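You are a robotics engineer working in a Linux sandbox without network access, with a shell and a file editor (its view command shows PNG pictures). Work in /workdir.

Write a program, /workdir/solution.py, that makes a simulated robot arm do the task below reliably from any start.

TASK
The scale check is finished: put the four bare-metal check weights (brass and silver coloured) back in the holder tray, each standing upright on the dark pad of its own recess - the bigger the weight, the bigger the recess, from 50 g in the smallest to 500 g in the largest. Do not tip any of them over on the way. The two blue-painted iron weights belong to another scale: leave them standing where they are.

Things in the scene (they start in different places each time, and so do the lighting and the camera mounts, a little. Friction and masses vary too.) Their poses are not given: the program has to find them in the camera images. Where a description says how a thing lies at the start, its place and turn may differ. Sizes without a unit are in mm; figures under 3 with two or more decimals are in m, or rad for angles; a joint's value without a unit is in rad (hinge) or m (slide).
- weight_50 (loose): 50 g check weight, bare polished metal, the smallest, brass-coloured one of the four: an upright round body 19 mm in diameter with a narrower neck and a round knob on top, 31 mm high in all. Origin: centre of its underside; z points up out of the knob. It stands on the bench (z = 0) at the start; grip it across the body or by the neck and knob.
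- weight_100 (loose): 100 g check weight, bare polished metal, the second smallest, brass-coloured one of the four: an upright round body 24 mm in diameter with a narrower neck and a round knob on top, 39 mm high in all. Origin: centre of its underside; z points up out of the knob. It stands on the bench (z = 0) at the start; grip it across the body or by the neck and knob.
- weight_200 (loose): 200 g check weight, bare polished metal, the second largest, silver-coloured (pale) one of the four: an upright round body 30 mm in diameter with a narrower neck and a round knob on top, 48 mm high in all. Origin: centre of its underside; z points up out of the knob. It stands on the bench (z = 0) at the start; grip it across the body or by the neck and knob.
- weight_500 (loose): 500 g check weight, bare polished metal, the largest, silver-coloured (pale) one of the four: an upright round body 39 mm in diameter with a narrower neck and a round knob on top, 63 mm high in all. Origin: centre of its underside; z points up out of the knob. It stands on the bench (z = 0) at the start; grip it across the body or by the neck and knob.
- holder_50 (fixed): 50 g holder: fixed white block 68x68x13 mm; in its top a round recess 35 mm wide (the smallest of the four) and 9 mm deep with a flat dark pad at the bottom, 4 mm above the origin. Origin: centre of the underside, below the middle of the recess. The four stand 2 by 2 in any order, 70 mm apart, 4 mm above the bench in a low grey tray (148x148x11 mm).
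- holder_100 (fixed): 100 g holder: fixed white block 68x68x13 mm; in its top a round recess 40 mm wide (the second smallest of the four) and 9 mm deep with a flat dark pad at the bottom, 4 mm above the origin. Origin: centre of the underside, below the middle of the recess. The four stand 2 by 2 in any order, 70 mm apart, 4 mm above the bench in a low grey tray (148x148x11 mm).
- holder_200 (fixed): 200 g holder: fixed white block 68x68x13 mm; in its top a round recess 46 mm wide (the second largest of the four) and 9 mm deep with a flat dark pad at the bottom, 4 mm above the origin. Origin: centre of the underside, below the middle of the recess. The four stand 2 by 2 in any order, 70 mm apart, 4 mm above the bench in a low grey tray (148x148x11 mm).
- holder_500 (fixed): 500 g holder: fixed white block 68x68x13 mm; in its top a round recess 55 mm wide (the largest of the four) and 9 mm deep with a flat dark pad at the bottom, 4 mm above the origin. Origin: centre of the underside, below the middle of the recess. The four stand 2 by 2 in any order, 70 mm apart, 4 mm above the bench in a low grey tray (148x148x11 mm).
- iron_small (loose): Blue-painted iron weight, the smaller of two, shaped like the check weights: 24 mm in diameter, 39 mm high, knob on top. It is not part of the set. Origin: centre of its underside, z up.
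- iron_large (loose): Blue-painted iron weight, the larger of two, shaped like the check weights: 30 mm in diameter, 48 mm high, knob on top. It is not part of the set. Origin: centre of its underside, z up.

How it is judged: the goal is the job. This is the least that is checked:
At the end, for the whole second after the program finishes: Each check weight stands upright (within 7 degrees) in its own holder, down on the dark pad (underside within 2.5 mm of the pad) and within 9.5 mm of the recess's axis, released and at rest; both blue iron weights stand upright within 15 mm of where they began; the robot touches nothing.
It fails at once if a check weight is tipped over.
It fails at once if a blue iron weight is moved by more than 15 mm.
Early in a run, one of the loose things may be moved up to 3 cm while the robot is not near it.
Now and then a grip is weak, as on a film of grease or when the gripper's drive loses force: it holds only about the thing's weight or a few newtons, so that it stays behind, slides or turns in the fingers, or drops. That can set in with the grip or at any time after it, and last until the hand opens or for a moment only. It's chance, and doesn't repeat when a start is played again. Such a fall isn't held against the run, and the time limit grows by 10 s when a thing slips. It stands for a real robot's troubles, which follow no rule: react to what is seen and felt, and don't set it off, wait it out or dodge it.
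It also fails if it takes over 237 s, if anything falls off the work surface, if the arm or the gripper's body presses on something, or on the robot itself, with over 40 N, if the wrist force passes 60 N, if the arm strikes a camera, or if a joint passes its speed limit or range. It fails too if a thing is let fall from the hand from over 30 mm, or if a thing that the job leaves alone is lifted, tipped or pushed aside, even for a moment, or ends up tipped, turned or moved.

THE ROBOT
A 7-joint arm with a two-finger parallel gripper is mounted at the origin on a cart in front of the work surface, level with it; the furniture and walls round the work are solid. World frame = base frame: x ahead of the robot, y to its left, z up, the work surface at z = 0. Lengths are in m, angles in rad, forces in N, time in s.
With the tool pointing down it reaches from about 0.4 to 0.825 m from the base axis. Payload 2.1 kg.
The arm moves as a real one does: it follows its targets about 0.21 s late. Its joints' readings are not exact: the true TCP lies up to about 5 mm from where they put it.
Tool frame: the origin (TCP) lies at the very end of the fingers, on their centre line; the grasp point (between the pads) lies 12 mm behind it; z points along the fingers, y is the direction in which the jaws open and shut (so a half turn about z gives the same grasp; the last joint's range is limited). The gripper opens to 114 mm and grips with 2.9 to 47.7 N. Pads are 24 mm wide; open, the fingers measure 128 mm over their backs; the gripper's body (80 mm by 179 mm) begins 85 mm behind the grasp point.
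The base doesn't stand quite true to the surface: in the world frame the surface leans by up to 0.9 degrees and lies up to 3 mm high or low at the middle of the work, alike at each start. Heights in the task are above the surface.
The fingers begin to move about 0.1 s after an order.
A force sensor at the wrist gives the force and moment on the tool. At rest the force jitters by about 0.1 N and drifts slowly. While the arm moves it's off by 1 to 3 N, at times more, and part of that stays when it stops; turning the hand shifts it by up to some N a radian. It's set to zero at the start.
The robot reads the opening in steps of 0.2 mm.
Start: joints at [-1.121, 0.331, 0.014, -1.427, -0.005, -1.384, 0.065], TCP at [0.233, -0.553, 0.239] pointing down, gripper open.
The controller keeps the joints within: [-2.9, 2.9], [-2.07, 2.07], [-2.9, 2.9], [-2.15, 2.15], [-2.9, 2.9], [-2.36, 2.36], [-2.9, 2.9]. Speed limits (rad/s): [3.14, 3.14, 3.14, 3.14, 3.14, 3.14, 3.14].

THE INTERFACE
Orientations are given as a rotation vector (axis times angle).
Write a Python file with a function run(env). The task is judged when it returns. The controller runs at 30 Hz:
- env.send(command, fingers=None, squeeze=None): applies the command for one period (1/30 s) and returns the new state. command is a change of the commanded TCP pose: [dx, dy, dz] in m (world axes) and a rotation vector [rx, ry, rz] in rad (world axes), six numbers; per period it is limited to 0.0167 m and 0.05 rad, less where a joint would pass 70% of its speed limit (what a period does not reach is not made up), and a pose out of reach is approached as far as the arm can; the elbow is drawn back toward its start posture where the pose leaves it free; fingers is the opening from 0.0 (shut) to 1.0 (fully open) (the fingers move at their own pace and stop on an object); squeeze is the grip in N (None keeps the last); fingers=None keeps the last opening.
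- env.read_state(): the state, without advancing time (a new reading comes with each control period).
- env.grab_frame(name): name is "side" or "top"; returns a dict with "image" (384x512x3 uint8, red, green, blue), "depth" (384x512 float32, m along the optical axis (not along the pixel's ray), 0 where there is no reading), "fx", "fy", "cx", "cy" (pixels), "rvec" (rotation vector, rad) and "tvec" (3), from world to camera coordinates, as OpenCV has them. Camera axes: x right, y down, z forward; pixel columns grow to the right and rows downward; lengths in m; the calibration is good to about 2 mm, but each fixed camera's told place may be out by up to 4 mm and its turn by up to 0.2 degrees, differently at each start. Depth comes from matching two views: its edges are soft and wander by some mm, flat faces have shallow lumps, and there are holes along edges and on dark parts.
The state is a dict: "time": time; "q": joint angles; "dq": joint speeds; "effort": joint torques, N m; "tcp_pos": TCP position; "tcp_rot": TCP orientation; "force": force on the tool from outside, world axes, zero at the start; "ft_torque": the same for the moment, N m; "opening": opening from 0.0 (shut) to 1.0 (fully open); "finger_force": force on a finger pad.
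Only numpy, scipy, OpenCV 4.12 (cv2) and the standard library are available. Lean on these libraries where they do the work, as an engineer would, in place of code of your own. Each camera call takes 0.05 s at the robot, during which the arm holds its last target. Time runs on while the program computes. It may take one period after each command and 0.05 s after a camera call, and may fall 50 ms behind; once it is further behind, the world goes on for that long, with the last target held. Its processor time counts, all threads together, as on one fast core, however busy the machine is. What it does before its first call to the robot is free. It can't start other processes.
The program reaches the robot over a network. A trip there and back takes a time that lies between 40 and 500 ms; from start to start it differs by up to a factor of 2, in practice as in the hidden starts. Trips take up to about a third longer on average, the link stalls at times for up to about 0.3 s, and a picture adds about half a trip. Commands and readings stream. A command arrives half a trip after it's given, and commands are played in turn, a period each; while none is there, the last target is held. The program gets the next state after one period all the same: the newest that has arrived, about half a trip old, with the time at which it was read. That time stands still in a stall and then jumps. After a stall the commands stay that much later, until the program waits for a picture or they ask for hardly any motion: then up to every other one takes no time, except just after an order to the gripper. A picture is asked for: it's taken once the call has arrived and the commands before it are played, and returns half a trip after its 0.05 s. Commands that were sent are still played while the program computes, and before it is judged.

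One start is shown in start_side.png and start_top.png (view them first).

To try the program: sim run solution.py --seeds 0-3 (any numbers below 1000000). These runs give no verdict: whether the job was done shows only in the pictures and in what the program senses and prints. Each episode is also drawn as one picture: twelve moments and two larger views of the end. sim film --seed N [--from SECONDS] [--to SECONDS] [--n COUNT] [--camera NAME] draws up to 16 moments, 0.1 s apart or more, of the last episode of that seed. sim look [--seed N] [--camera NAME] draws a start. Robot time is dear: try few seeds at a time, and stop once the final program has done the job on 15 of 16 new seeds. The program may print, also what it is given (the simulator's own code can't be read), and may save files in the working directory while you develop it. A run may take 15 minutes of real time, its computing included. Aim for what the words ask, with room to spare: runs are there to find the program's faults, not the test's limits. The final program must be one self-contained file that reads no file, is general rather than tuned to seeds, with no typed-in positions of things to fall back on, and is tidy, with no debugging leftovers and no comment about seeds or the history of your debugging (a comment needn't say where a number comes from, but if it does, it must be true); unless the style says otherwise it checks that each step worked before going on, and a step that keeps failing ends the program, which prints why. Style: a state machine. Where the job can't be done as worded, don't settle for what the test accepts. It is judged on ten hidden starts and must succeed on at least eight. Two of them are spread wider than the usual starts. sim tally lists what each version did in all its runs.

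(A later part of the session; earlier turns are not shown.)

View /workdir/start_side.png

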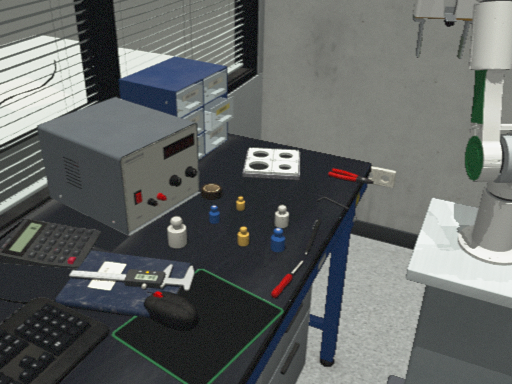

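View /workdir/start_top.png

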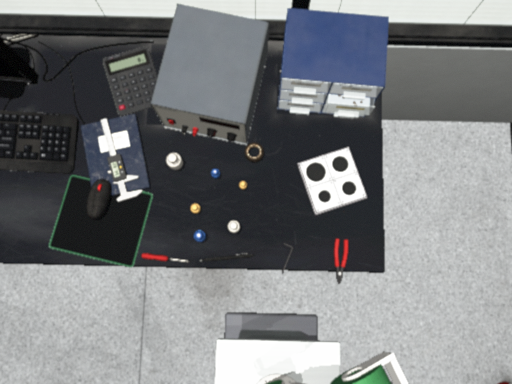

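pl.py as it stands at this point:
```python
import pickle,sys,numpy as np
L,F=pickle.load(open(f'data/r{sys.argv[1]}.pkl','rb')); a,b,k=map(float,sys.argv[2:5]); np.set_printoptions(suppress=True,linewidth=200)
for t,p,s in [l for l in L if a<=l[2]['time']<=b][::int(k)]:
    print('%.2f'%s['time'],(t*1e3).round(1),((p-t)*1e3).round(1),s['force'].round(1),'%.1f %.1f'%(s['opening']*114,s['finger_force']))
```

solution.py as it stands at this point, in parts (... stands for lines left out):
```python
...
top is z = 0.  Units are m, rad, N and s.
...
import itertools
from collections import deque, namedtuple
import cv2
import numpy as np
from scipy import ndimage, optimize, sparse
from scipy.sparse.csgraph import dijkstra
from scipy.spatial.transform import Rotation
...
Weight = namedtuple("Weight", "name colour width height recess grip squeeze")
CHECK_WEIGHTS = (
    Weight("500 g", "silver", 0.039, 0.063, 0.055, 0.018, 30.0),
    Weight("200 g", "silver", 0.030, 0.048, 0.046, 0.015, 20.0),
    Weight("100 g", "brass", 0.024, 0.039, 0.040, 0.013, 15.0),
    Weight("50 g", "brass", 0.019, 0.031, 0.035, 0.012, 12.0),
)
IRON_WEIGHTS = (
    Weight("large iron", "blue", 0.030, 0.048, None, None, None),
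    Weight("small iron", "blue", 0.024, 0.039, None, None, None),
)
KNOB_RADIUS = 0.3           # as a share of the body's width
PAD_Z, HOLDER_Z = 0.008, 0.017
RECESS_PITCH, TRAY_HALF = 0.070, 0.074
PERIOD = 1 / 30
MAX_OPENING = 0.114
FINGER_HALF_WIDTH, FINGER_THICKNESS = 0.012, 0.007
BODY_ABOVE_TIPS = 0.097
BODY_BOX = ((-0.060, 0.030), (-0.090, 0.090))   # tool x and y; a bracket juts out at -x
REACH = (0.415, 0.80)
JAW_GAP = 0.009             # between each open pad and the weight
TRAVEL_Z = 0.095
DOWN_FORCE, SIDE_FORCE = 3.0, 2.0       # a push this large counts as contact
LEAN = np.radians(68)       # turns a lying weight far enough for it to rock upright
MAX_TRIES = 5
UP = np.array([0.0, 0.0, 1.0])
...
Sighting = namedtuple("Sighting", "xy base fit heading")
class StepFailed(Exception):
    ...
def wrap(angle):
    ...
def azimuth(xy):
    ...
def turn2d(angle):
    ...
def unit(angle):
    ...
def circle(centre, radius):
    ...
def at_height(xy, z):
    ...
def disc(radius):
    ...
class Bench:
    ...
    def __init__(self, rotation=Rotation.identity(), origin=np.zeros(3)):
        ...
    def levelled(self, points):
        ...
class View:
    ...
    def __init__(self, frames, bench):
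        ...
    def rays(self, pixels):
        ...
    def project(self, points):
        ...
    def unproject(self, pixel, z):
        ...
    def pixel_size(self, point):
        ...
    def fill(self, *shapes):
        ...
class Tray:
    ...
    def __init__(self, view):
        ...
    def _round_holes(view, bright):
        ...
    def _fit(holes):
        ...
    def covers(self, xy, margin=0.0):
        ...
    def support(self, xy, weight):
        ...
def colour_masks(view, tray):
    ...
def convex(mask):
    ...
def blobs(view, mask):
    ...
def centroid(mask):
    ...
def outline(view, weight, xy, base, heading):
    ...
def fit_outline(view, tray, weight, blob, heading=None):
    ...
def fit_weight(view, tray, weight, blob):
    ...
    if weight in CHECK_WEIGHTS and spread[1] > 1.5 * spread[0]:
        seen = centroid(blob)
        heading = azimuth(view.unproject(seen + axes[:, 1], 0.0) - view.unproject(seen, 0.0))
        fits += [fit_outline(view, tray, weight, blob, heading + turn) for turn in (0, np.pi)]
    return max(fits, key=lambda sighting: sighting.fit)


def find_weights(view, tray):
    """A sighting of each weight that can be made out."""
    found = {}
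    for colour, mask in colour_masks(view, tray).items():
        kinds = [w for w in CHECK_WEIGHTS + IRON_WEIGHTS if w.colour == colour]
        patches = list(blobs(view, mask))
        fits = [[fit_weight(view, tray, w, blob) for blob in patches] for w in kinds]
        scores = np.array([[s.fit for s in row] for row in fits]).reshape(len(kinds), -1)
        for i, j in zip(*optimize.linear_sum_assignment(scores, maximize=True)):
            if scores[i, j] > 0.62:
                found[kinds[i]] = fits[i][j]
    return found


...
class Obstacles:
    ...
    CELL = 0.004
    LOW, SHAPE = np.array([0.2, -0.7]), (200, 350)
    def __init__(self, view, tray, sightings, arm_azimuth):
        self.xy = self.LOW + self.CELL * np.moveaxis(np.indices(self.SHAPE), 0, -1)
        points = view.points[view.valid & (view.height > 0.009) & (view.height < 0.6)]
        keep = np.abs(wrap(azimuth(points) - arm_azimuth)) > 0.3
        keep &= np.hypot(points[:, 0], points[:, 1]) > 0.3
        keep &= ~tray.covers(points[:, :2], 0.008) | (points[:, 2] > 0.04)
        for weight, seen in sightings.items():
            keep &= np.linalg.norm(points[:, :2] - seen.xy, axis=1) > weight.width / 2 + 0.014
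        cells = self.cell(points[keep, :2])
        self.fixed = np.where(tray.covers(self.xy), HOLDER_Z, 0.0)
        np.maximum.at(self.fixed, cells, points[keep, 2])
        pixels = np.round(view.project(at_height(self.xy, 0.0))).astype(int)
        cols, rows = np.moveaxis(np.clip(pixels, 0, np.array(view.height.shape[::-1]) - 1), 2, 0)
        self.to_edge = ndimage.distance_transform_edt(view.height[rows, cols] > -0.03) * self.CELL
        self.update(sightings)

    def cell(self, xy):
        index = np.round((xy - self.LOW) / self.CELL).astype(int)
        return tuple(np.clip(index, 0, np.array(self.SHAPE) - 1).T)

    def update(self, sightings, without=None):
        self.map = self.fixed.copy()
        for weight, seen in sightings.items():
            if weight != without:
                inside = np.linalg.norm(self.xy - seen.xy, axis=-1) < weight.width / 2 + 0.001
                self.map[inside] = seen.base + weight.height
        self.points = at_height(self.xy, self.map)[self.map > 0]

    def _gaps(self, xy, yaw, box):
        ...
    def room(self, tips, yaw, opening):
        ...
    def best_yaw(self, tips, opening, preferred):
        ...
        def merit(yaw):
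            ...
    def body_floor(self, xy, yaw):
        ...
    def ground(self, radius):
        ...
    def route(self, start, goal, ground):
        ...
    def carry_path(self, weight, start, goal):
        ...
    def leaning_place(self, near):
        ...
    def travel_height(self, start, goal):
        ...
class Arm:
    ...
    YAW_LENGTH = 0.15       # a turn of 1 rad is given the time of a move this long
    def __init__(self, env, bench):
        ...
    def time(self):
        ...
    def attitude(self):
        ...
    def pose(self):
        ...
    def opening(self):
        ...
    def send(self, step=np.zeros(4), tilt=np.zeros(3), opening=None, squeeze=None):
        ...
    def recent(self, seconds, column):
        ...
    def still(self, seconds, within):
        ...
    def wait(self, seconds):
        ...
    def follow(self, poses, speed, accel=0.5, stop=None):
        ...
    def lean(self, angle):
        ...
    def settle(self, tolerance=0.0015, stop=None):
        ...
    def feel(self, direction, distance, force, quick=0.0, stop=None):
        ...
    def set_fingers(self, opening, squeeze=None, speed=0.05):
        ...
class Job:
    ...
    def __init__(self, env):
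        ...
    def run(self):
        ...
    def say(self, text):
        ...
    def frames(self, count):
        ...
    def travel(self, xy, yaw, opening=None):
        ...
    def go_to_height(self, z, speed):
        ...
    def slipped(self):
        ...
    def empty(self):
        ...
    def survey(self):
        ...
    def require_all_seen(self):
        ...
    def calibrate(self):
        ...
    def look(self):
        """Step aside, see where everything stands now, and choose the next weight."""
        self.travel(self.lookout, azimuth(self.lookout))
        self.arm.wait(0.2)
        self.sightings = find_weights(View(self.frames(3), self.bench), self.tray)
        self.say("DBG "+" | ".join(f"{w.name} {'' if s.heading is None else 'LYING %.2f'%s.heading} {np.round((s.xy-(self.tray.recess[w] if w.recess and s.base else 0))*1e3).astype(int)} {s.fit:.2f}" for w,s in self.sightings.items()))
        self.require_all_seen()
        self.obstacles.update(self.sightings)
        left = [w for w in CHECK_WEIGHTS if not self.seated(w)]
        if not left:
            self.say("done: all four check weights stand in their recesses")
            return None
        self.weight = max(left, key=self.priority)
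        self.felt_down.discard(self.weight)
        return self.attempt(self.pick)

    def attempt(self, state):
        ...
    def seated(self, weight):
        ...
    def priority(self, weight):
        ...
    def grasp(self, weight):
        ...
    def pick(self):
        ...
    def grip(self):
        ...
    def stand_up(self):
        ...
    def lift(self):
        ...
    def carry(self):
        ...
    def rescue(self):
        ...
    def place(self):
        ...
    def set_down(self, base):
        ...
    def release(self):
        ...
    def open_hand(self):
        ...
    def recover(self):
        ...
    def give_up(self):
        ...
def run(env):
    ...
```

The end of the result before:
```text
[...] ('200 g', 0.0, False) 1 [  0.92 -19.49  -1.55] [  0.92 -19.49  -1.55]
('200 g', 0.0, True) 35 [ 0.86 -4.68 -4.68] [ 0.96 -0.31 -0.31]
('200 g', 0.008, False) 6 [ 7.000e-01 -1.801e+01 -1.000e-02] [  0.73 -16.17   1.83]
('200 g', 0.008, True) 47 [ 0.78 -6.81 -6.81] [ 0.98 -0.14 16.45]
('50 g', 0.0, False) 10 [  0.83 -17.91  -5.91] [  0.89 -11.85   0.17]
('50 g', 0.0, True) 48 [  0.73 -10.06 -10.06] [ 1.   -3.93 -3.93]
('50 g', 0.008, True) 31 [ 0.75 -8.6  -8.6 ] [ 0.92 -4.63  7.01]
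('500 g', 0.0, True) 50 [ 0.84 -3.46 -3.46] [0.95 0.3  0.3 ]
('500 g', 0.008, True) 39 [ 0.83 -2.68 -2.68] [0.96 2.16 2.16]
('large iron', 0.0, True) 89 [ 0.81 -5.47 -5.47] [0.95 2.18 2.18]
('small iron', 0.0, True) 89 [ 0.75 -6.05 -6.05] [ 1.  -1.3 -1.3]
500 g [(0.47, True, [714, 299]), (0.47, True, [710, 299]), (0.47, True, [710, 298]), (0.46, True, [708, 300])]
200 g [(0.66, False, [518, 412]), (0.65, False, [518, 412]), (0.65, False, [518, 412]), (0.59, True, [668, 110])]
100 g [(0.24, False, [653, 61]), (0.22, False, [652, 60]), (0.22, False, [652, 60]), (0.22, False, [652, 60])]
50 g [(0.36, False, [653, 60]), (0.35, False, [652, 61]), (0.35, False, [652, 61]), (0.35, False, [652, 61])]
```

```bash
cd /workdir; python3 - <<'E'
s=open('solution.py').read()
def rep(a,b):
    global s
    assert s.count(a)==1,a
    s=s.replace(a,b)
rep('''def find_weights(view, tray):
    """A sighting of each weight that can be made out."""''','''def find_weights(view, tray, is_clutter=lambda xy: False):
    """A sighting of each weight that can be made out, other than on known clutter."""''')
rep('''        scores = np.array([[s.fit for s in row] for row in fits]).reshape(len(kinds), -1)
''','''        scores = np.array([[0.0 if is_clutter(s.xy) else s.fit for s in row] for row in fits])
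''')
rep('''        self.sightings = find_weights(View(self.frames(3), self.bench), self.tray)
''','''        view = View(self.frames(3), self.bench)
        self.sightings = find_weights(view, self.tray, self.obstacles.is_clutter)
''')
rep('''        self.fixed = np.where(tray.covers(self.xy), HOLDER_Z, 0.0)
        np.maximum.at(self.fixed, cells, points[keep, 2])
''','''        self.clutter = np.zeros(self.SHAPE)
        np.maximum.at(self.clutter, cells, points[keep, 2])
        self.fixed = np.maximum(self.clutter, HOLDER_Z * tray.covers(self.xy))
''')
rep('''    def update(self, sightings''','''    def is_clutter(self, xy):
        return np.mean(self.clutter[self.cell(circle(xy, 0.008))] > 0) > 0.5

    def update(self, sightings''')
open('solution.py','w').write(s)
E
cat solution.py tail.py inj.py > devi.py; sim run devi.py --seeds 14-15 | grep -v chord
```

```text
seed 14: stopped at 247.01 s: out of time (247.01 s, 4.68 s of it while the program computed)
  peaks (forces smoothed over 0.04 s; joint_speed as a share of its limit): {'wrist_N': 15.8, 'joint_speed': 0.48}
  printed:
    [ 30.4 s] arm reading less camera reading: [ 4.1 -3.   2.9] mm
    [ 34.5 s] DBG 100 g  [496 261] 0.84 | 50 g  [618 227] 0.84 | 500 g  [399 272] 0.95 | 200 g  [447 118] 0.88 | large iron  [523  77] 0.94 | small iron  [563 220] 0.93
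    [ 34.8 s] DBG pick 200 g [ 0.447  0.118  0.015 -0.091] room 0.018
    [ 41.7 s] DBG held 29.3 q4 -2.03 ff 20.0
    [ 41.8 s] DBG path z 0.054 0.071 yaw -0.10
    [ 45.4 s] INJECT open at [ 0.455 -0.064  0.054 -0.095]
    [ 46.0 s] the 200 g weight slipped on the way
    [ 46.8 s] DBG contact None err [-107.5   84. ] open 0.5
    [ 46.8 s] the 200 g weight is no longer in the hand
    [ 50.4 s] DBG 100 g  [496 261] 0.84 | 50 g  [618 227] 0.84 | 500 g  [399 272] 0.95 | 200 g  [451 -74] 0.98 | large iron  [523  77] 0.94 | small iron  [563 220] 0.93
    [ 50.8 s] DBG pick 200 g [ 0.451 -0.074  0.015 -0.336] room 0.018
    [ 56.5 s] DBG held 29.3 q4 -2.04 ff 20.0
    [ 56.6 s] DBG path z 0.054 0.071 yaw -0.36
    [ 65.3 s] DBG contact 0.7 err [ 0. -0.] open 29.3
    [ 69.9 s] DBG 100 g  [496 261] 0.84 | 50 g  [618 227] 0.84 | 500 g  [399 272] 0.95 | 200 g  [1 0] 0.95 | large iron  [523  77] 0.94 | small iron  [563 220] 0.93
    [ 70.2 s] DBG pick 50 g [ 0.618  0.227  0.012 -0.259] room 0.018
    [ 77.9 s] DBG held 18.0 q4 -1.51 ff 12.0
    [ 78.1 s] DBG path z 0.037 0.054 yaw -0.29
    [ 82.5 s] INJECT open at [ 0.517  0.     0.037 -0.275]
    [ 83.3 s] the 50 g weight slipped on the way
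    [ 84.2 s] DBG contact None err [-15.6 165.8] open 0.5
    [ 84.2 s] the 50 g weight is no longer in the hand
    [ 89.0 s] DBG 100 g  [496 261] 0.84 | 50 g LYING -2.76 [493 -12] 0.86 | 500 g  [399 272] 0.95 | 200 g  [0 0] 0.95 | large iron  [523  77] 0.94 | small iron  [563 220] 0.93
    [ 89.2 s] DBG pick 50 g [ 0.485 -0.016  0.003  0.383] room 0.018
    [ 95.5 s] DBG held 18.5 q4 -1.99 ff 12.0
    [ 95.5 s] standing the 50 g weight up
    [ 95.5 s] DBG at [0.472 0.036] -1.4946725235743692
    [109.1 s] DBG leaning contact [ 0.47179488  0.03663934  0.01360186 -1.49516987] q [-0.69  0.79  0.3  -1.79  0.77 -1.39  0.61]
    [120.1 s] DBG 100 g  [497 261] 0.85 | 50 g  [475  23] 0.90 | 500 g  [399 272] 0.95 | 200 g  [0 0] 0.91 | large iron  [523  77] 0.94 | small iron  [563 220] 0.93
    [120.3 s] DBG pick 50 g [ 0.475  0.023  0.012 -0.127] room 0.018
    [127.0 s] DBG held 18.0 q4 -2.00 ff 12.0
    [127.2 s] DBG path z 0.037 0.054 yaw -0.11
    [135.5 s] DBG contact 0.9 err [0. 0.] open 18.0
    [140.8 s] DBG 100 g  [496 261] 0.84 | 50 g  [-1 -1] 0.76 | 500 g  [399 272] 0.95 | 200 g  [ 1 -1] 0.93 | large iron  [523  77] 0.94 | small iron  [563 220] 0.93
    [141.0 s] DBG pick 500 g [0.399 0.272 0.018 0.162] room 0.018
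    [149.0 s] DBG held 38.1 q4 -1.98 ff 30.0
    [149.1 s] DBG path z 0.069 0.086 yaw 0.17
    [152.7 s] INJECT weak at [0.448 0.109 0.069 0.167]
    [153.3 s] the 500 g weight slipped on the way
    [159.1 s] DBG contact -0.1 err [-59.2 198.5] open 38.8
    [164.8 s] DBG 100 g  [496 261] 0.87 | 50 g  [ 0 -2] 0.84 | 500 g  [456  59] 0.90 | 200 g  [1 1] 0.90 | large iron  [523  77] 0.94 | small iron  [563 220] 0.93
    [165.0 s] DBG pick 500 g [ 0.456  0.059  0.018 -0.045] room 0.018
    [171.4 s] DBG held 38.0 q4 -2.03 ff 30.0
    [171.5 s] DBG path z 0.069 0.086 yaw -0.09
    [181.5 s] DBG contact 0.0 err [ 0.1 -0. ] open 38.0
    [186.3 s] DBG 100 g  [496 261] 0.84 | 50 g  [-1 -1] 0.76 | 500 g  [ 2 -3] 0.93 | 200 g  [1 0] 0.96 | large iron  [523  77] 0.94 | small iron  [563 220] 0.93
    [186.5 s] DBG pick 100 g [0.496 0.261 0.013 0.135] room 0.018
    [194.6 s] DBG held 22.9 q4 -1.79 ff 3.1
    [194.6 s] the grip on the 100 g weight is weak
    [196.6 s] DBG held 22.4 q4 -1.79 ff 15.0
    [196.7 s] DBG path z 0.045 0.062 yaw 0.16
    [202.1 s] INJECT open at [ 0.577 -0.097  0.062  0.155]
    [202.5 s] the 100 g weight slipped on the way
    [203.3 s] DBG contact None err [0.2 0.3] open 0.5
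    [203.3 s] the 100 g weight is no longer in the hand
    [207.5 s] DBG 100 g LYING 3.97 [5 4] 0.83 | 50 g  [-1 -1] 0.76 | 500 g  [ 2 -3] 0.94 | 200 g  [1 0] 0.95 | large iron  [523  77] 0.94 | small iron  [563 220] 0.93
    [207.5 s] DBG pick 100 g [ 0.581 -0.115  0.02   0.825] room 0.018
    [213.6 s] DBG held 23.1 q4 -1.70 ff 14.7
    [213.7 s] standing the 100 g weight up
    [213.7 s] DBG at [ 0.44  -0.204] -2.0049322112442587
    [228.4 s] DBG leaning contact [ 0.44022232 -0.20329729  0.01669136 -2.00502373] q [-1.2   0.79  0.31 -1.77  0.78 -1.39  0.62]
    [238.8 s] DBG 100 g  [ 440 -208] 0.81 | 50 g  [-1 -1] 0.76 | 500 g  [ 2 -2] 0.89 | 200 g  [1 0] 0.97 | large iron  [523  77] 0.94 | small iron  [563 220] 0.93
    [238.9 s] DBG pick 100 g [ 0.44  -0.208  0.013 -0.354] room 0.018
    [244.3 s] DBG held 22.6 q4 -1.97 ff 15.0
    [244.4 s] DBG path z 0.045 0.062 yaw -0.37
    log 38073
seed 15: stopped at 237.01 s: out of time (237.01 s, 4.28 s of it while the program computed)
  peaks (forces smoothed over 0.04 s; joint_speed as a share of its limit): {'wrist_N': 19.64, 'joint_speed': 0.46}
  printed:
    [ 31.3 s] arm reading less camera reading: [ 3.3 -0.4  3. ] mm
    [ 35.6 s] DBG 100 g  [445 112] 0.86 | 50 g  [613 302] 0.76 | 500 g  [644 -41] 0.84 | 200 g  [474 220] 0.86 | large iron  [422 312] 0.81 | small iron  [393 226] 0.85
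    [ 36.0 s] DBG pick 200 g [0.474 0.22  0.015 0.086] room 0.018
    [ 43.3 s] DBG held 29.1 q4 -1.89 ff 20.0
    [ 43.4 s] DBG path z 0.054 0.071 yaw 0.12
    [ 47.2 s] INJECT open at [0.475 0.031 0.054 0.102]
    [ 47.8 s] the 200 g weight slipped on the way
    [ 48.5 s] DBG contact None err [-112.   163.4] open 0.5
    [ 48.5 s] the 200 g weight is no longer in the hand
    [ 52.3 s] DBG 100 g  [445 112] 0.86 | 50 g  [613 302] 0.76 | 500 g  [644 -41] 0.84 | 200 g LYING 5.70 [513   1] 0.87 | large iron  [423 313] 0.82 | small iron  [393 226] 0.85
    [ 52.5 s] DBG pick 200 g [ 5.150e-01 -1.000e-03  6.000e-03  2.558e+00] room 0.013
    [ 61.4 s] DBG held 29.5 q4 -1.91 ff 20.0
    [ 61.5 s] standing the 200 g weight up
    [ 61.5 s] DBG at [0.52  0.036] -1.6762087711471472
    [ 77.6 s] DBG leaning contact [ 0.51969692  0.03688385  0.01602193 -1.67697306] q [-0.72  0.78  0.32 -1.81  0.9  -1.29  0.64]
    [ 88.3 s] DBG 100 g  [445 112] 0.86 | 50 g  [613 302] 0.76 | 500 g  [644 -41] 0.84 | 200 g  [522  23] 0.88 | large iron  [423 313] 0.82 | small iron  [393 226] 0.79
    [ 88.7 s] DBG pick 200 g [ 0.522  0.023  0.015 -0.13 ] room 0.018
    [ 94.9 s] DBG held 29.0 q4 -1.89 ff 20.0
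    [ 95.0 s] DBG path z 0.054 0.071 yaw -0.14
    [104.6 s] DBG contact 0.9 err [ 0.1 -0. ] open 29.0
    [109.0 s] DBG 100 g  [445 112] 0.86 | 50 g  [614 302] 0.75 | 500 g  [644 -41] 0.84 | 200 g  [0 0] 0.82 | large iron  [423 313] 0.82 | small iron  [393 226] 0.85
    [109.3 s] DBG pick 50 g [0.614 0.302 0.012 0.109] room 0.018
    [117.6 s] DBG held 18.0 q4 -1.44 ff 12.0
    [117.7 s] DBG path z 0.037 0.054 yaw 0.14
    [121.9 s] INJECT open at [0.508 0.077 0.037 0.125]
    [122.6 s] the 50 g weight slipped on the way
    [123.4 s] DBG contact None err [-39.3 182.1] open 0.5
    [123.4 s] the 50 g weight is no longer in the hand
    [127.6 s] DBG 100 g  [445 112] 0.86 | 50 g LYING 0.01 [536  69] 0.80 | 500 g  [644 -41] 0.84 | 200 g  [0 0] 0.82 | large iron  [422 312] 0.81 | small iron  [393 226] 0.85
    [127.7 s] DBG pick 50 g [0.545 0.069 0.003 2.878] room 0.018
    [136.6 s] DBG held 19.0 q4 -1.83 ff 11.7
    [136.6 s] standing the 50 g weight up
    [136.6 s] DBG at [0.536 0.1  ] 1.4934435823405043
    [149.0 s] DBG leaning contact [0.5362504  0.0995918  0.01821146 1.49359053] q [ 0.83  1.04 -0.24 -1.43 -0.61 -1.6  -0.59]
    [160.3 s] DBG 100 g  [445 112] 0.86 | 50 g  [539 111] 0.85 | 500 g  [644 -41] 0.84 | 200 g  [0 0] 0.85 | large iron  [422 312] 0.77 | small iron  [393 226] 0.85
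    [160.5 s] DBG pick 50 g [ 0.539  0.111  0.012 -0.059] room 0.018
    [166.9 s] DBG held 17.8 q4 -1.81 ff 12.0
    [167.1 s] DBG path z 0.037 0.054 yaw -0.03
    [175.5 s] DBG contact 0.1 err [0. 0.] open 17.8
    [180.0 s] DBG 100 g  [445 112] 0.86 | 50 g  [-1  0] 0.90 | 500 g  [644 -41] 0.84 | 200 g  [0 0] 0.81 | large iron  [423 313] 0.82 | small iron  [393 226] 0.85
    [180.2 s] DBG pick 100 g [ 0.445  0.112  0.013 -0.016] room 0.018
    [186.6 s] DBG held 22.6 q4 -2.04 ff 15.0
    [186.7 s] DBG path z 0.045 0.062 yaw -0.03
    [191.0 s] INJECT open at [ 0.594 -0.112  0.062 -0.025]
    [191.4 s] the 100 g weight slipped on the way
    [191.8 s] DBG contact None err [-0.1  0.7] open 0.5
    [191.8 s] the 100 g weight is no longer in the hand
    [195.5 s] DBG 100 g LYING 5.10 [-2  4] 0.84 | 50 g  [-1  0] 0.90 | 500 g  [644 -41] 0.84 | 200 g  [0 0] 0.82 | large iron  [423 313] 0.82 | small iron  [393 226] 0.85
    [195.6 s] DBG pick 100 g [ 0.599 -0.123  0.02   1.959] room 0.018
    [203.3 s] DBG held 22.9 q4 -1.65 ff 14.9
    [203.3 s] standing the 100 g weight up
    [203.3 s] DBG at [ 0.456 -0.044] 1.4746028992360276
    [216.2 s] DBG leaning contact [ 0.45616883 -0.04454787  0.01865371  1.47458352] q [ 0.75  0.87 -0.26 -1.85 -0.71 -1.36 -0.46]
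    [226.9 s] DBG 100 g  [460 -30] 0.86 | 50 g  [-1  0] 0.90 | 500 g  [644 -41] 0.83 | 200 g  [0 0] 0.81 | large iron  [422 312] 0.77 | small iron  [393 226] 0.79
    [227.1 s] DBG pick 100 g [ 0.46  -0.03   0.013 -0.152] room 0.018
    [232.9 s] DBG held 22.7 q4 -2.02 ff 15.0
    [233.1 s] DBG path z 0.045 0.062 yaw -0.11
    log 76233
seed 14 drawn, picture: /workdir/pics/film_29_14.png
seed 15 drawn, picture: /workdir/pics/film_29_15.png
2 run
```

View /workdir/pics/film_29_15.png

```bash
cd /workdir; python3 pl.py 38073 95.5 118 10;  python3 pl.py 38073 201.5 203.3 2
```

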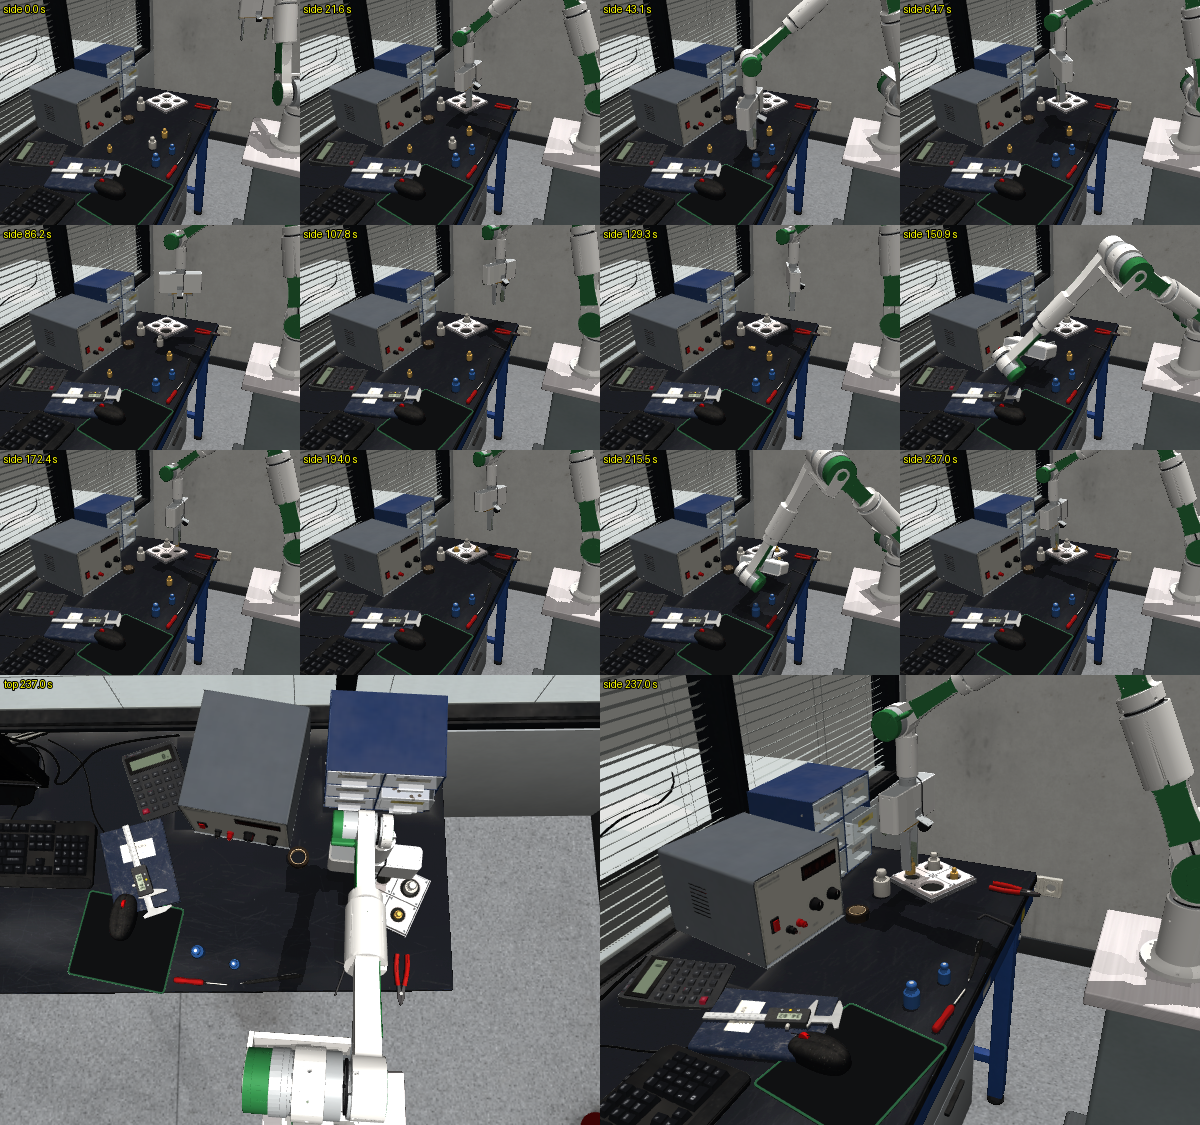

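```text
95.51 [485.5 -15.5   3.  382.5] [-0.2 -0.  -0.1 -0.2] [ 0.4 -0.2 -0.8] 18.5 12.0
95.84 [485.5 -15.5  22.6 382.5] [  0.   -0.  -19.6  -0. ] [ 0.1 -0.  -0.8] 18.5 12.0
96.16 [485.5 -15.5  62.6 382.5] [ -1.   -0.  -54.3   0. ] [ 0.1  0.1 -1. ] 18.5 12.0
96.42 [485.5 -15.5  94.9 382.5] [  0.2   0.  -54.6  -0.1] [ 0.3 -0.9 -0.9] 18.5 12.0
96.83 [485.1 -14.   95.  328. ] [  0.7  -1.4 -12.8  54.8] [0.1 0.2 0.2] 18.5 12.0
97.17 [482.4  -3.8  95.  -44.7] [  2.9 -11.6  -0.9 416.6] [ 0.2 -0.4 -1.2] 18.5 12.0
97.51 [ 479.     9.4   95.  -525.1] [  4.9 -19.3   0.5 686.3] [-0.7 -0.1 -0.6] 18.5 12.0
97.84 [  475.5    22.6    95.  -1005.4] [  5.6 -20.1   2.  726.2] [ 0.5  0.1 -0.1] 18.5 12.0
98.15 [  472.5    33.9    95.  -1419.3] [  5.3 -18.9   2.  681. ] [-0.9 -0.2 -0.8] 18.5 12.0
98.50 [  472.     36.     95.  -1494.7] [  2.4  -7.6   2.  274.5] [ 0.1  0.6 -1.8] 18.5 12.0
98.83 [  472.     36.     95.  -1494.7] [ 0.8 -0.8  2.  29.6] [-0.3  0.1 -0.7] 18.5 12.0
99.17 [  472.     36.     95.  -1494.7] [1.1 0.5 1.3 0.1] [-0.4  0.  -0.8] 18.5 12.0
99.50 [  472.     36.     95.  -1494.7] [ 0.8  0.1  0.  -0.2] [ 0.1 -0.2 -0.8] 18.5 12.0
99.83 [  472.     36.     95.  -1494.7] [-1.4 -0.3 -1.6  1.1] [ 0.1 -0.2 -0.9] 18.5 12.0
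100.17 [  472.     36.     95.  -1494.7] [-2.8 -0.5 -0.7  4.6] [-0.1 -0.3 -0.4] 18.5 12.0
100.48 [  472.     36.     95.  -1494.7] [-3.5 -2.6 -1.2 12.4] [-0.3 -0.1 -0.3] 18.5 12.0
100.81 [  472.     36.     95.  -1494.7] [-3.8 -2.5 -1.7 13.3] [-0.1 -0.4 -0.6] 18.5 12.0
101.17 [  472.     36.     95.  -1494.7] [-3.8 -2.2 -2.1 13.6] [-0.4  0.6 -0.2] 18.5 12.0
101.50 [  472.     36.     95.  -1494.7] [-3.6 -2.  -2.3 13.1] [-0.1  0.7 -0.6] 18.5 12.0
101.83 [  472.     36.     95.  -1494.7] [-1.5 -0.6 -1.1  7.3] [-0.2 -0.2 -0.9] 18.5 12.0
102.12 [  472.     36.     95.  -1494.7] [-0.4 -0.3 -0.6  4.3] [-0.3  0.  -0.4] 18.5 12.0
102.50 [  472.     36.     95.  -1494.7] [ 0.1 -0.7 -0.2  2.1] [-0.4  0.  -0.6] 18.5 12.0
102.82 [  472.     36.     95.  -1494.7] [ 1.3 -0.6  0.4  3.4] [-0.2  0.  -0.7] 18.5 12.0
103.16 [  472.     36.     95.  -1494.7] [ 0.1 -0.  -0.6  3.6] [-0.4  0.3 -0.8] 18.5 12.0
103.47 [  472.     36.     95.  -1494.7] [-0.1  0.1 -0.5  3.6] [-0.1 -0.  -1.1] 18.5 12.0
103.83 [  472.     36.     90.  -1494.7] [-0.   0.   5.   3.6] [ 0.   0.  -0.9] 18.5 12.0
104.15 [  472.     36.     73.3 -1494.7] [ 0.  -0.  21.7  1.5] [ 0.   0.2 -0.8] 18.5 12.0
104.50 [  472.     36.     56.7 -1494.7] [ 0.4 -0.3 30.8 -0.8] [ 0.   0.6 -0.7] 18.5 12.0
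104.82 [  472.     36.     40.  -1494.7] [ 0.1 -0.1 31.6 -0.9] [-0.6  0.1 -1. ] 18.5 12.0
105.17 [  472.     36.     31.  -1494.7] [ 0.  -0.  22.9 -0.8] [-0.2  0.  -0.4] 18.5 12.0
105.51 [  472.     36.     31.  -1494.7] [-0.6  0.3  6.  -0.6] [-0.1 -0.1 -0.5] 18.5 12.0
105.83 [  472.     36.     31.  -1494.7] [-0.5  0.2  0.4 -0.4] [-0.   0.2 -0.8] 18.5 12.0
106.18 [  472.     36.     28.7 -1494.7] [ 0.1 -0.1  2.4 -0.7] [-0.2 -0.1 -1. ] 18.5 12.0
106.47 [  472.     36.     26.3 -1494.7] [ 0.6 -0.3  4.2 -0.9] [ 0.1  0.1 -0.9] 18.5 12.0
106.83 [  472.     36.     24.  -1494.7] [ 0.4 -0.2  4.4 -0.9] [-0.7  0.4 -0.7] 18.5 12.0
107.17 [  472.     36.     21.7 -1494.7] [ 0.1 -0.   4.3 -0.9] [-0.2  0.3 -0.5] 18.5 12.0
107.47 [  472.     36.     19.3 -1494.7] [ 0.  -0.   4.5 -0.8] [-0.1  0.5 -1. ] 18.5 12.0
107.83 [  472.     36.     17.  -1494.7] [ 0.  -0.   4.4 -0.7] [-0.3  0.1 -1. ] 18.5 12.0
108.13 [  472.     36.     14.7 -1494.7] [-0.  -0.   4.5 -0.7] [-0.3  0.1 -0.5] 18.5 12.0
108.48 [  472.     36.     12.3 -1494.7] [-0.1  0.   4.4 -0.7] [-0.2  0.2 -0.9] 18.5 12.0
108.80 [  472.     36.     10.  -1494.7] [-0.1  0.4  5.  -0.5] [ 0.1 -0.2  0.9] 18.5 12.0
109.13 [  472.     36.     13.6 -1494.7] [-0.2  0.7 -0.  -0.5] [-0.2 -0.7  4.8] 18.5 12.0
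109.49 [  472.     36.     13.6 -1494.7] [-0.4  1.9 -0.1 -0.4] [-0.2 -1.   5.4] 18.5 12.0
109.83 [  472.     36.     13.6 -1494.7] [-0.4  0.2 -3.4 -1.5] [ 0.1  0.2 -0.1] 27.0 0.0
110.15 [  472.     36.     13.9 -1494.7] [-0.  -0.3 -1.2 -1.2] [-0.   0.4 -0.2] 37.0 0.0
110.52 [  472.     36.     30.6 -1494.7] [  0.2  -0.1 -17.   -1. ] [-0.   0.  -0.3] 37.0 0.0
110.79 [  472.     36.     50.6 -1494.7] [ -0.1  -0.  -34.8  -0.8] [-0.6  0.3  0.2] 37.0 0.0
111.16 [  472.     36.     70.6 -1494.7] [  0.   -0.1 -36.4  -0.6] [-0.5 -0.2 -0.4] 37.0 0.0
111.50 [  472.     36.     90.6 -1494.7] [  0.   -0.  -36.6  -0.6] [-0.6  0.2 -0. ] 37.0 0.0
111.81 [  472.     36.     95.  -1494.7] [  0.   -0.  -22.   -0.7] [-0.  -0.2 -0.3] 37.0 0.0
112.13 [  472.     36.     95.  -1494.7] [-0.1  0.1 -4.4 -0.6] [ 0.   0.1 -0.3] 37.0 0.0
112.49 [  472.     36.     95.  -1494.7] [ 0.2 -0.2  0.2 -1.5] [ 0.2  0.1 -0. ] 37.0 0.0
112.83 [  472.     36.     95.  -1494.7] [-0.1  0.2  0.  -0.4] [-0.4 -0.2 -1. ] 37.0 0.0
113.17 [  472.     36.     95.  -1494.7] [-0.2  0.3 -0.1 -0.2] [-0.4  0.1 -0.3] 37.0 0.0
113.48 [  472.     36.     95.  -1494.7] [-0.5  0.5 -0.3 -1.6] [ 0.1  0.2 -0.7] 37.0 0.0
113.81 [  472.     36.     95.  -1494.7] [-0.8  0.7 -0.3 -2.2] [-0.  -0.2 -0. ] 37.0 0.0
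114.16 [  472.     36.     95.  -1494.7] [-1.2  0.9 -0.1 -3. ] [-0.1 -0.3 -0.4] 37.0 0.0
114.45 [  472.     36.     95.  -1494.7] [-1.3  1.   0.1 -3.9] [-0.8 -0.2 -0.4] 37.0 0.0
114.85 [  472.     36.     95.  -1494.7] [-1.3  7.   0.4  2.8] [-0.1  0.6 -0.2] 37.0 0.0
115.04 [  472.     36.     95.  -1494.7] [-0.9  5.5  0.5  1.3] [-0.3 -0.2 -0.2] 37.0 0.0
115.51 [  472.     36.     95.  -1494.7] [-0.9 -0.7  0.1 -3.7] [-0.3  0.1 -0.8] 37.0 0.0
115.83 [  472.     36.     95.  -1494.7] [-0.9 -0.5 -0.6 -1.9] [-0.1 -0.1 -0.6] 37.0 0.0
116.15 [  472.     36.     95.  -1494.7] [-0.2  0.  -0.1 -1. ] [-0.1 -0.1 -0.2] 37.0 0.0
116.51 [  470.     28.3    95.  -1477.9] [  1.9   7.7   0.  -17.8] [-0.1 -0.1 -0.3] 37.0 0.0
116.83 [  456.7   -24.2    95.  -1363.1] [  15.3   60.2    0.  -132.4] [-0.   0.1 -0.2] 37.0 0.0
117.17 [  439.4   -92.     95.  -1215.2] [  31.   115.9    0.1 -239.1] [-0.2  0.2 -0.9] 37.0 0.0
117.47 [  422.2  -159.7    95.  -1067.4] [  36.6  134.2    0.1 -282.9] [-0.6  1.2  0.1] 37.0 0.0
117.84 [ 404.9 -227.5   95.  -919.5] [  35.4  126.7    0.1 -273.5] [ 0.4 -0.  -0.6] 37.0 0.0
201.51 [551.7 -35.8  58.3 151.5] [-37.8  37.  -13.1  -5.6] [ 0.2  0.2 -1.1] 22.4 15.0
201.61 [556.6 -40.9  60.1 151.9] [-35.   34.8 -14.6  -4.7] [-0.5  0.3 -1.5] 22.4 15.0
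201.69 [561.4 -46.2  61.4 152.2] [-33.5  34.  -14.8  -4.2] [-0.8 -0.6 -1. ] 22.4 15.0
201.73 [566.2 -51.8  61.9 152.5] [-33.9  35.5 -14.   -4.2] [-0.5 -0.1 -1.5] 22.4 15.0
201.80 [570.1 -58.   62.  152.9] [-34.1  38.1 -12.5  -4.3] [ 0.2 -0.5 -1.3] 22.4 15.0
201.85 [573.1 -64.6  62.  153.2] [-33.5  41.3 -10.7  -4.5] [ 0.1 -0.4 -1.4] 22.4 15.0
201.93 [574.9 -71.7  62.  153.6] [-30.4  43.6  -8.1  -4.2] [-0.1 -0.7 -1.1] 22.4 15.0
202.02 [575.7 -79.   62.  153.9] [-25.7  45.3  -5.3  -3.9] [ 0.3 -0.4 -1.7] 22.4 15.0
202.08 [576.  -86.3  62.  154.3] [-19.4  45.6  -2.8  -3.5] [ 0.4  0.2 -1.2] 22.4 15.0
202.12 [576.3 -93.6  62.  154.7] [-16.7  49.6  -2.   -3.6] [-0.1 -0.2 -1.4] 22.4 15.0
202.22 [ 576.8 -100.1   62.   155. ] [-12.8  50.4  -1.2  -3.4] [ 0.7  0.1 -1.6] 22.4 15.0
202.28 [ 577.6 -105.3   62.   155.2] [-8.6 47.3 -0.6 -3.1] [-0.1 -0.3 -1.1] 22.4 15.0
202.29 [ 578.6 -109.3   62.   155.4] [-8.5 48.8 -0.5 -3.2] [-0.6 -0.1 -1.5] 22.4 15.0
202.36 [ 579.6 -112.1   62.   155.6] [-7.7 46.5 -0.4 -3.1] [-1.   0.3 -1.2] 22.4 15.0
202.46 [ 580.3 -113.6   62.   155.6] [-6.  36.5 -0.2 -2.8] [-0.1  0.1 -1.2] 22.4 15.0
202.53 [ 580.3 -113.7   62.   155.6] [-5.3 30.3 -0.1 -2.7] [-0.1  0.2 -1.3] 22.7 7.1
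202.58 [ 580.3 -113.7   62.   155.6] [-4.5 23.3  0.  -2.6] [-0.8  0.  -0.2] 24.4 0.0
202.68 [ 580.3 -113.7   62.   155.6] [-3.5 17.6  0.4 -2.6] [-0.3 -0.2 -0.7] 23.4 0.0
202.75 [ 580.3 -113.7   62.   155.6] [-2.3  9.8  0.4 -2.4] [-0.4  0.2 -0.8] 16.5 0.0
202.82 [ 580.3 -113.7   62.   155.6] [-1.6  6.1  0.3 -2.1] [-0.2  0.1 -0.4] 8.2 0.0
202.88 [ 580.3 -113.7   62.   155.6] [-1.   3.5  0.2 -1.9] [ 0.  -0.3 -0.1] 2.1 0.0
202.95 [ 580.3 -113.7   62.   155.6] [-0.6  2.1  0.1 -1.5] [-0.  -0.4 -0.2] 0.5 0.0
203.02 [ 580.3 -113.7   62.   155.6] [-0.3  1.3  0.1 -1.1] [-0.  -0.  -0.1] 0.5 0.0
203.03 [ 580.3 -113.7   62.   155.6] [-0.2  1.   0.1 -0.9] [-0.  -0.2  0. ] 0.5 0.0
203.03 [ 580.3 -113.7   62.   155.6] [-0.2  1.   0.1 -0.9] [-0.  -0.2  0. ] 0.5 0.0
203.03 [ 580.3 -113.7   62.   155.6] [-0.2  1.   0.1 -0.9] [-0.  -0.2  0. ] 0.5 0.0
203.28 [ 580.3 -113.7   62.   155.6] [-0.2  1.   0.1 -0.9] [-0.1  0.1 -0.2] 0.5 0.0
```

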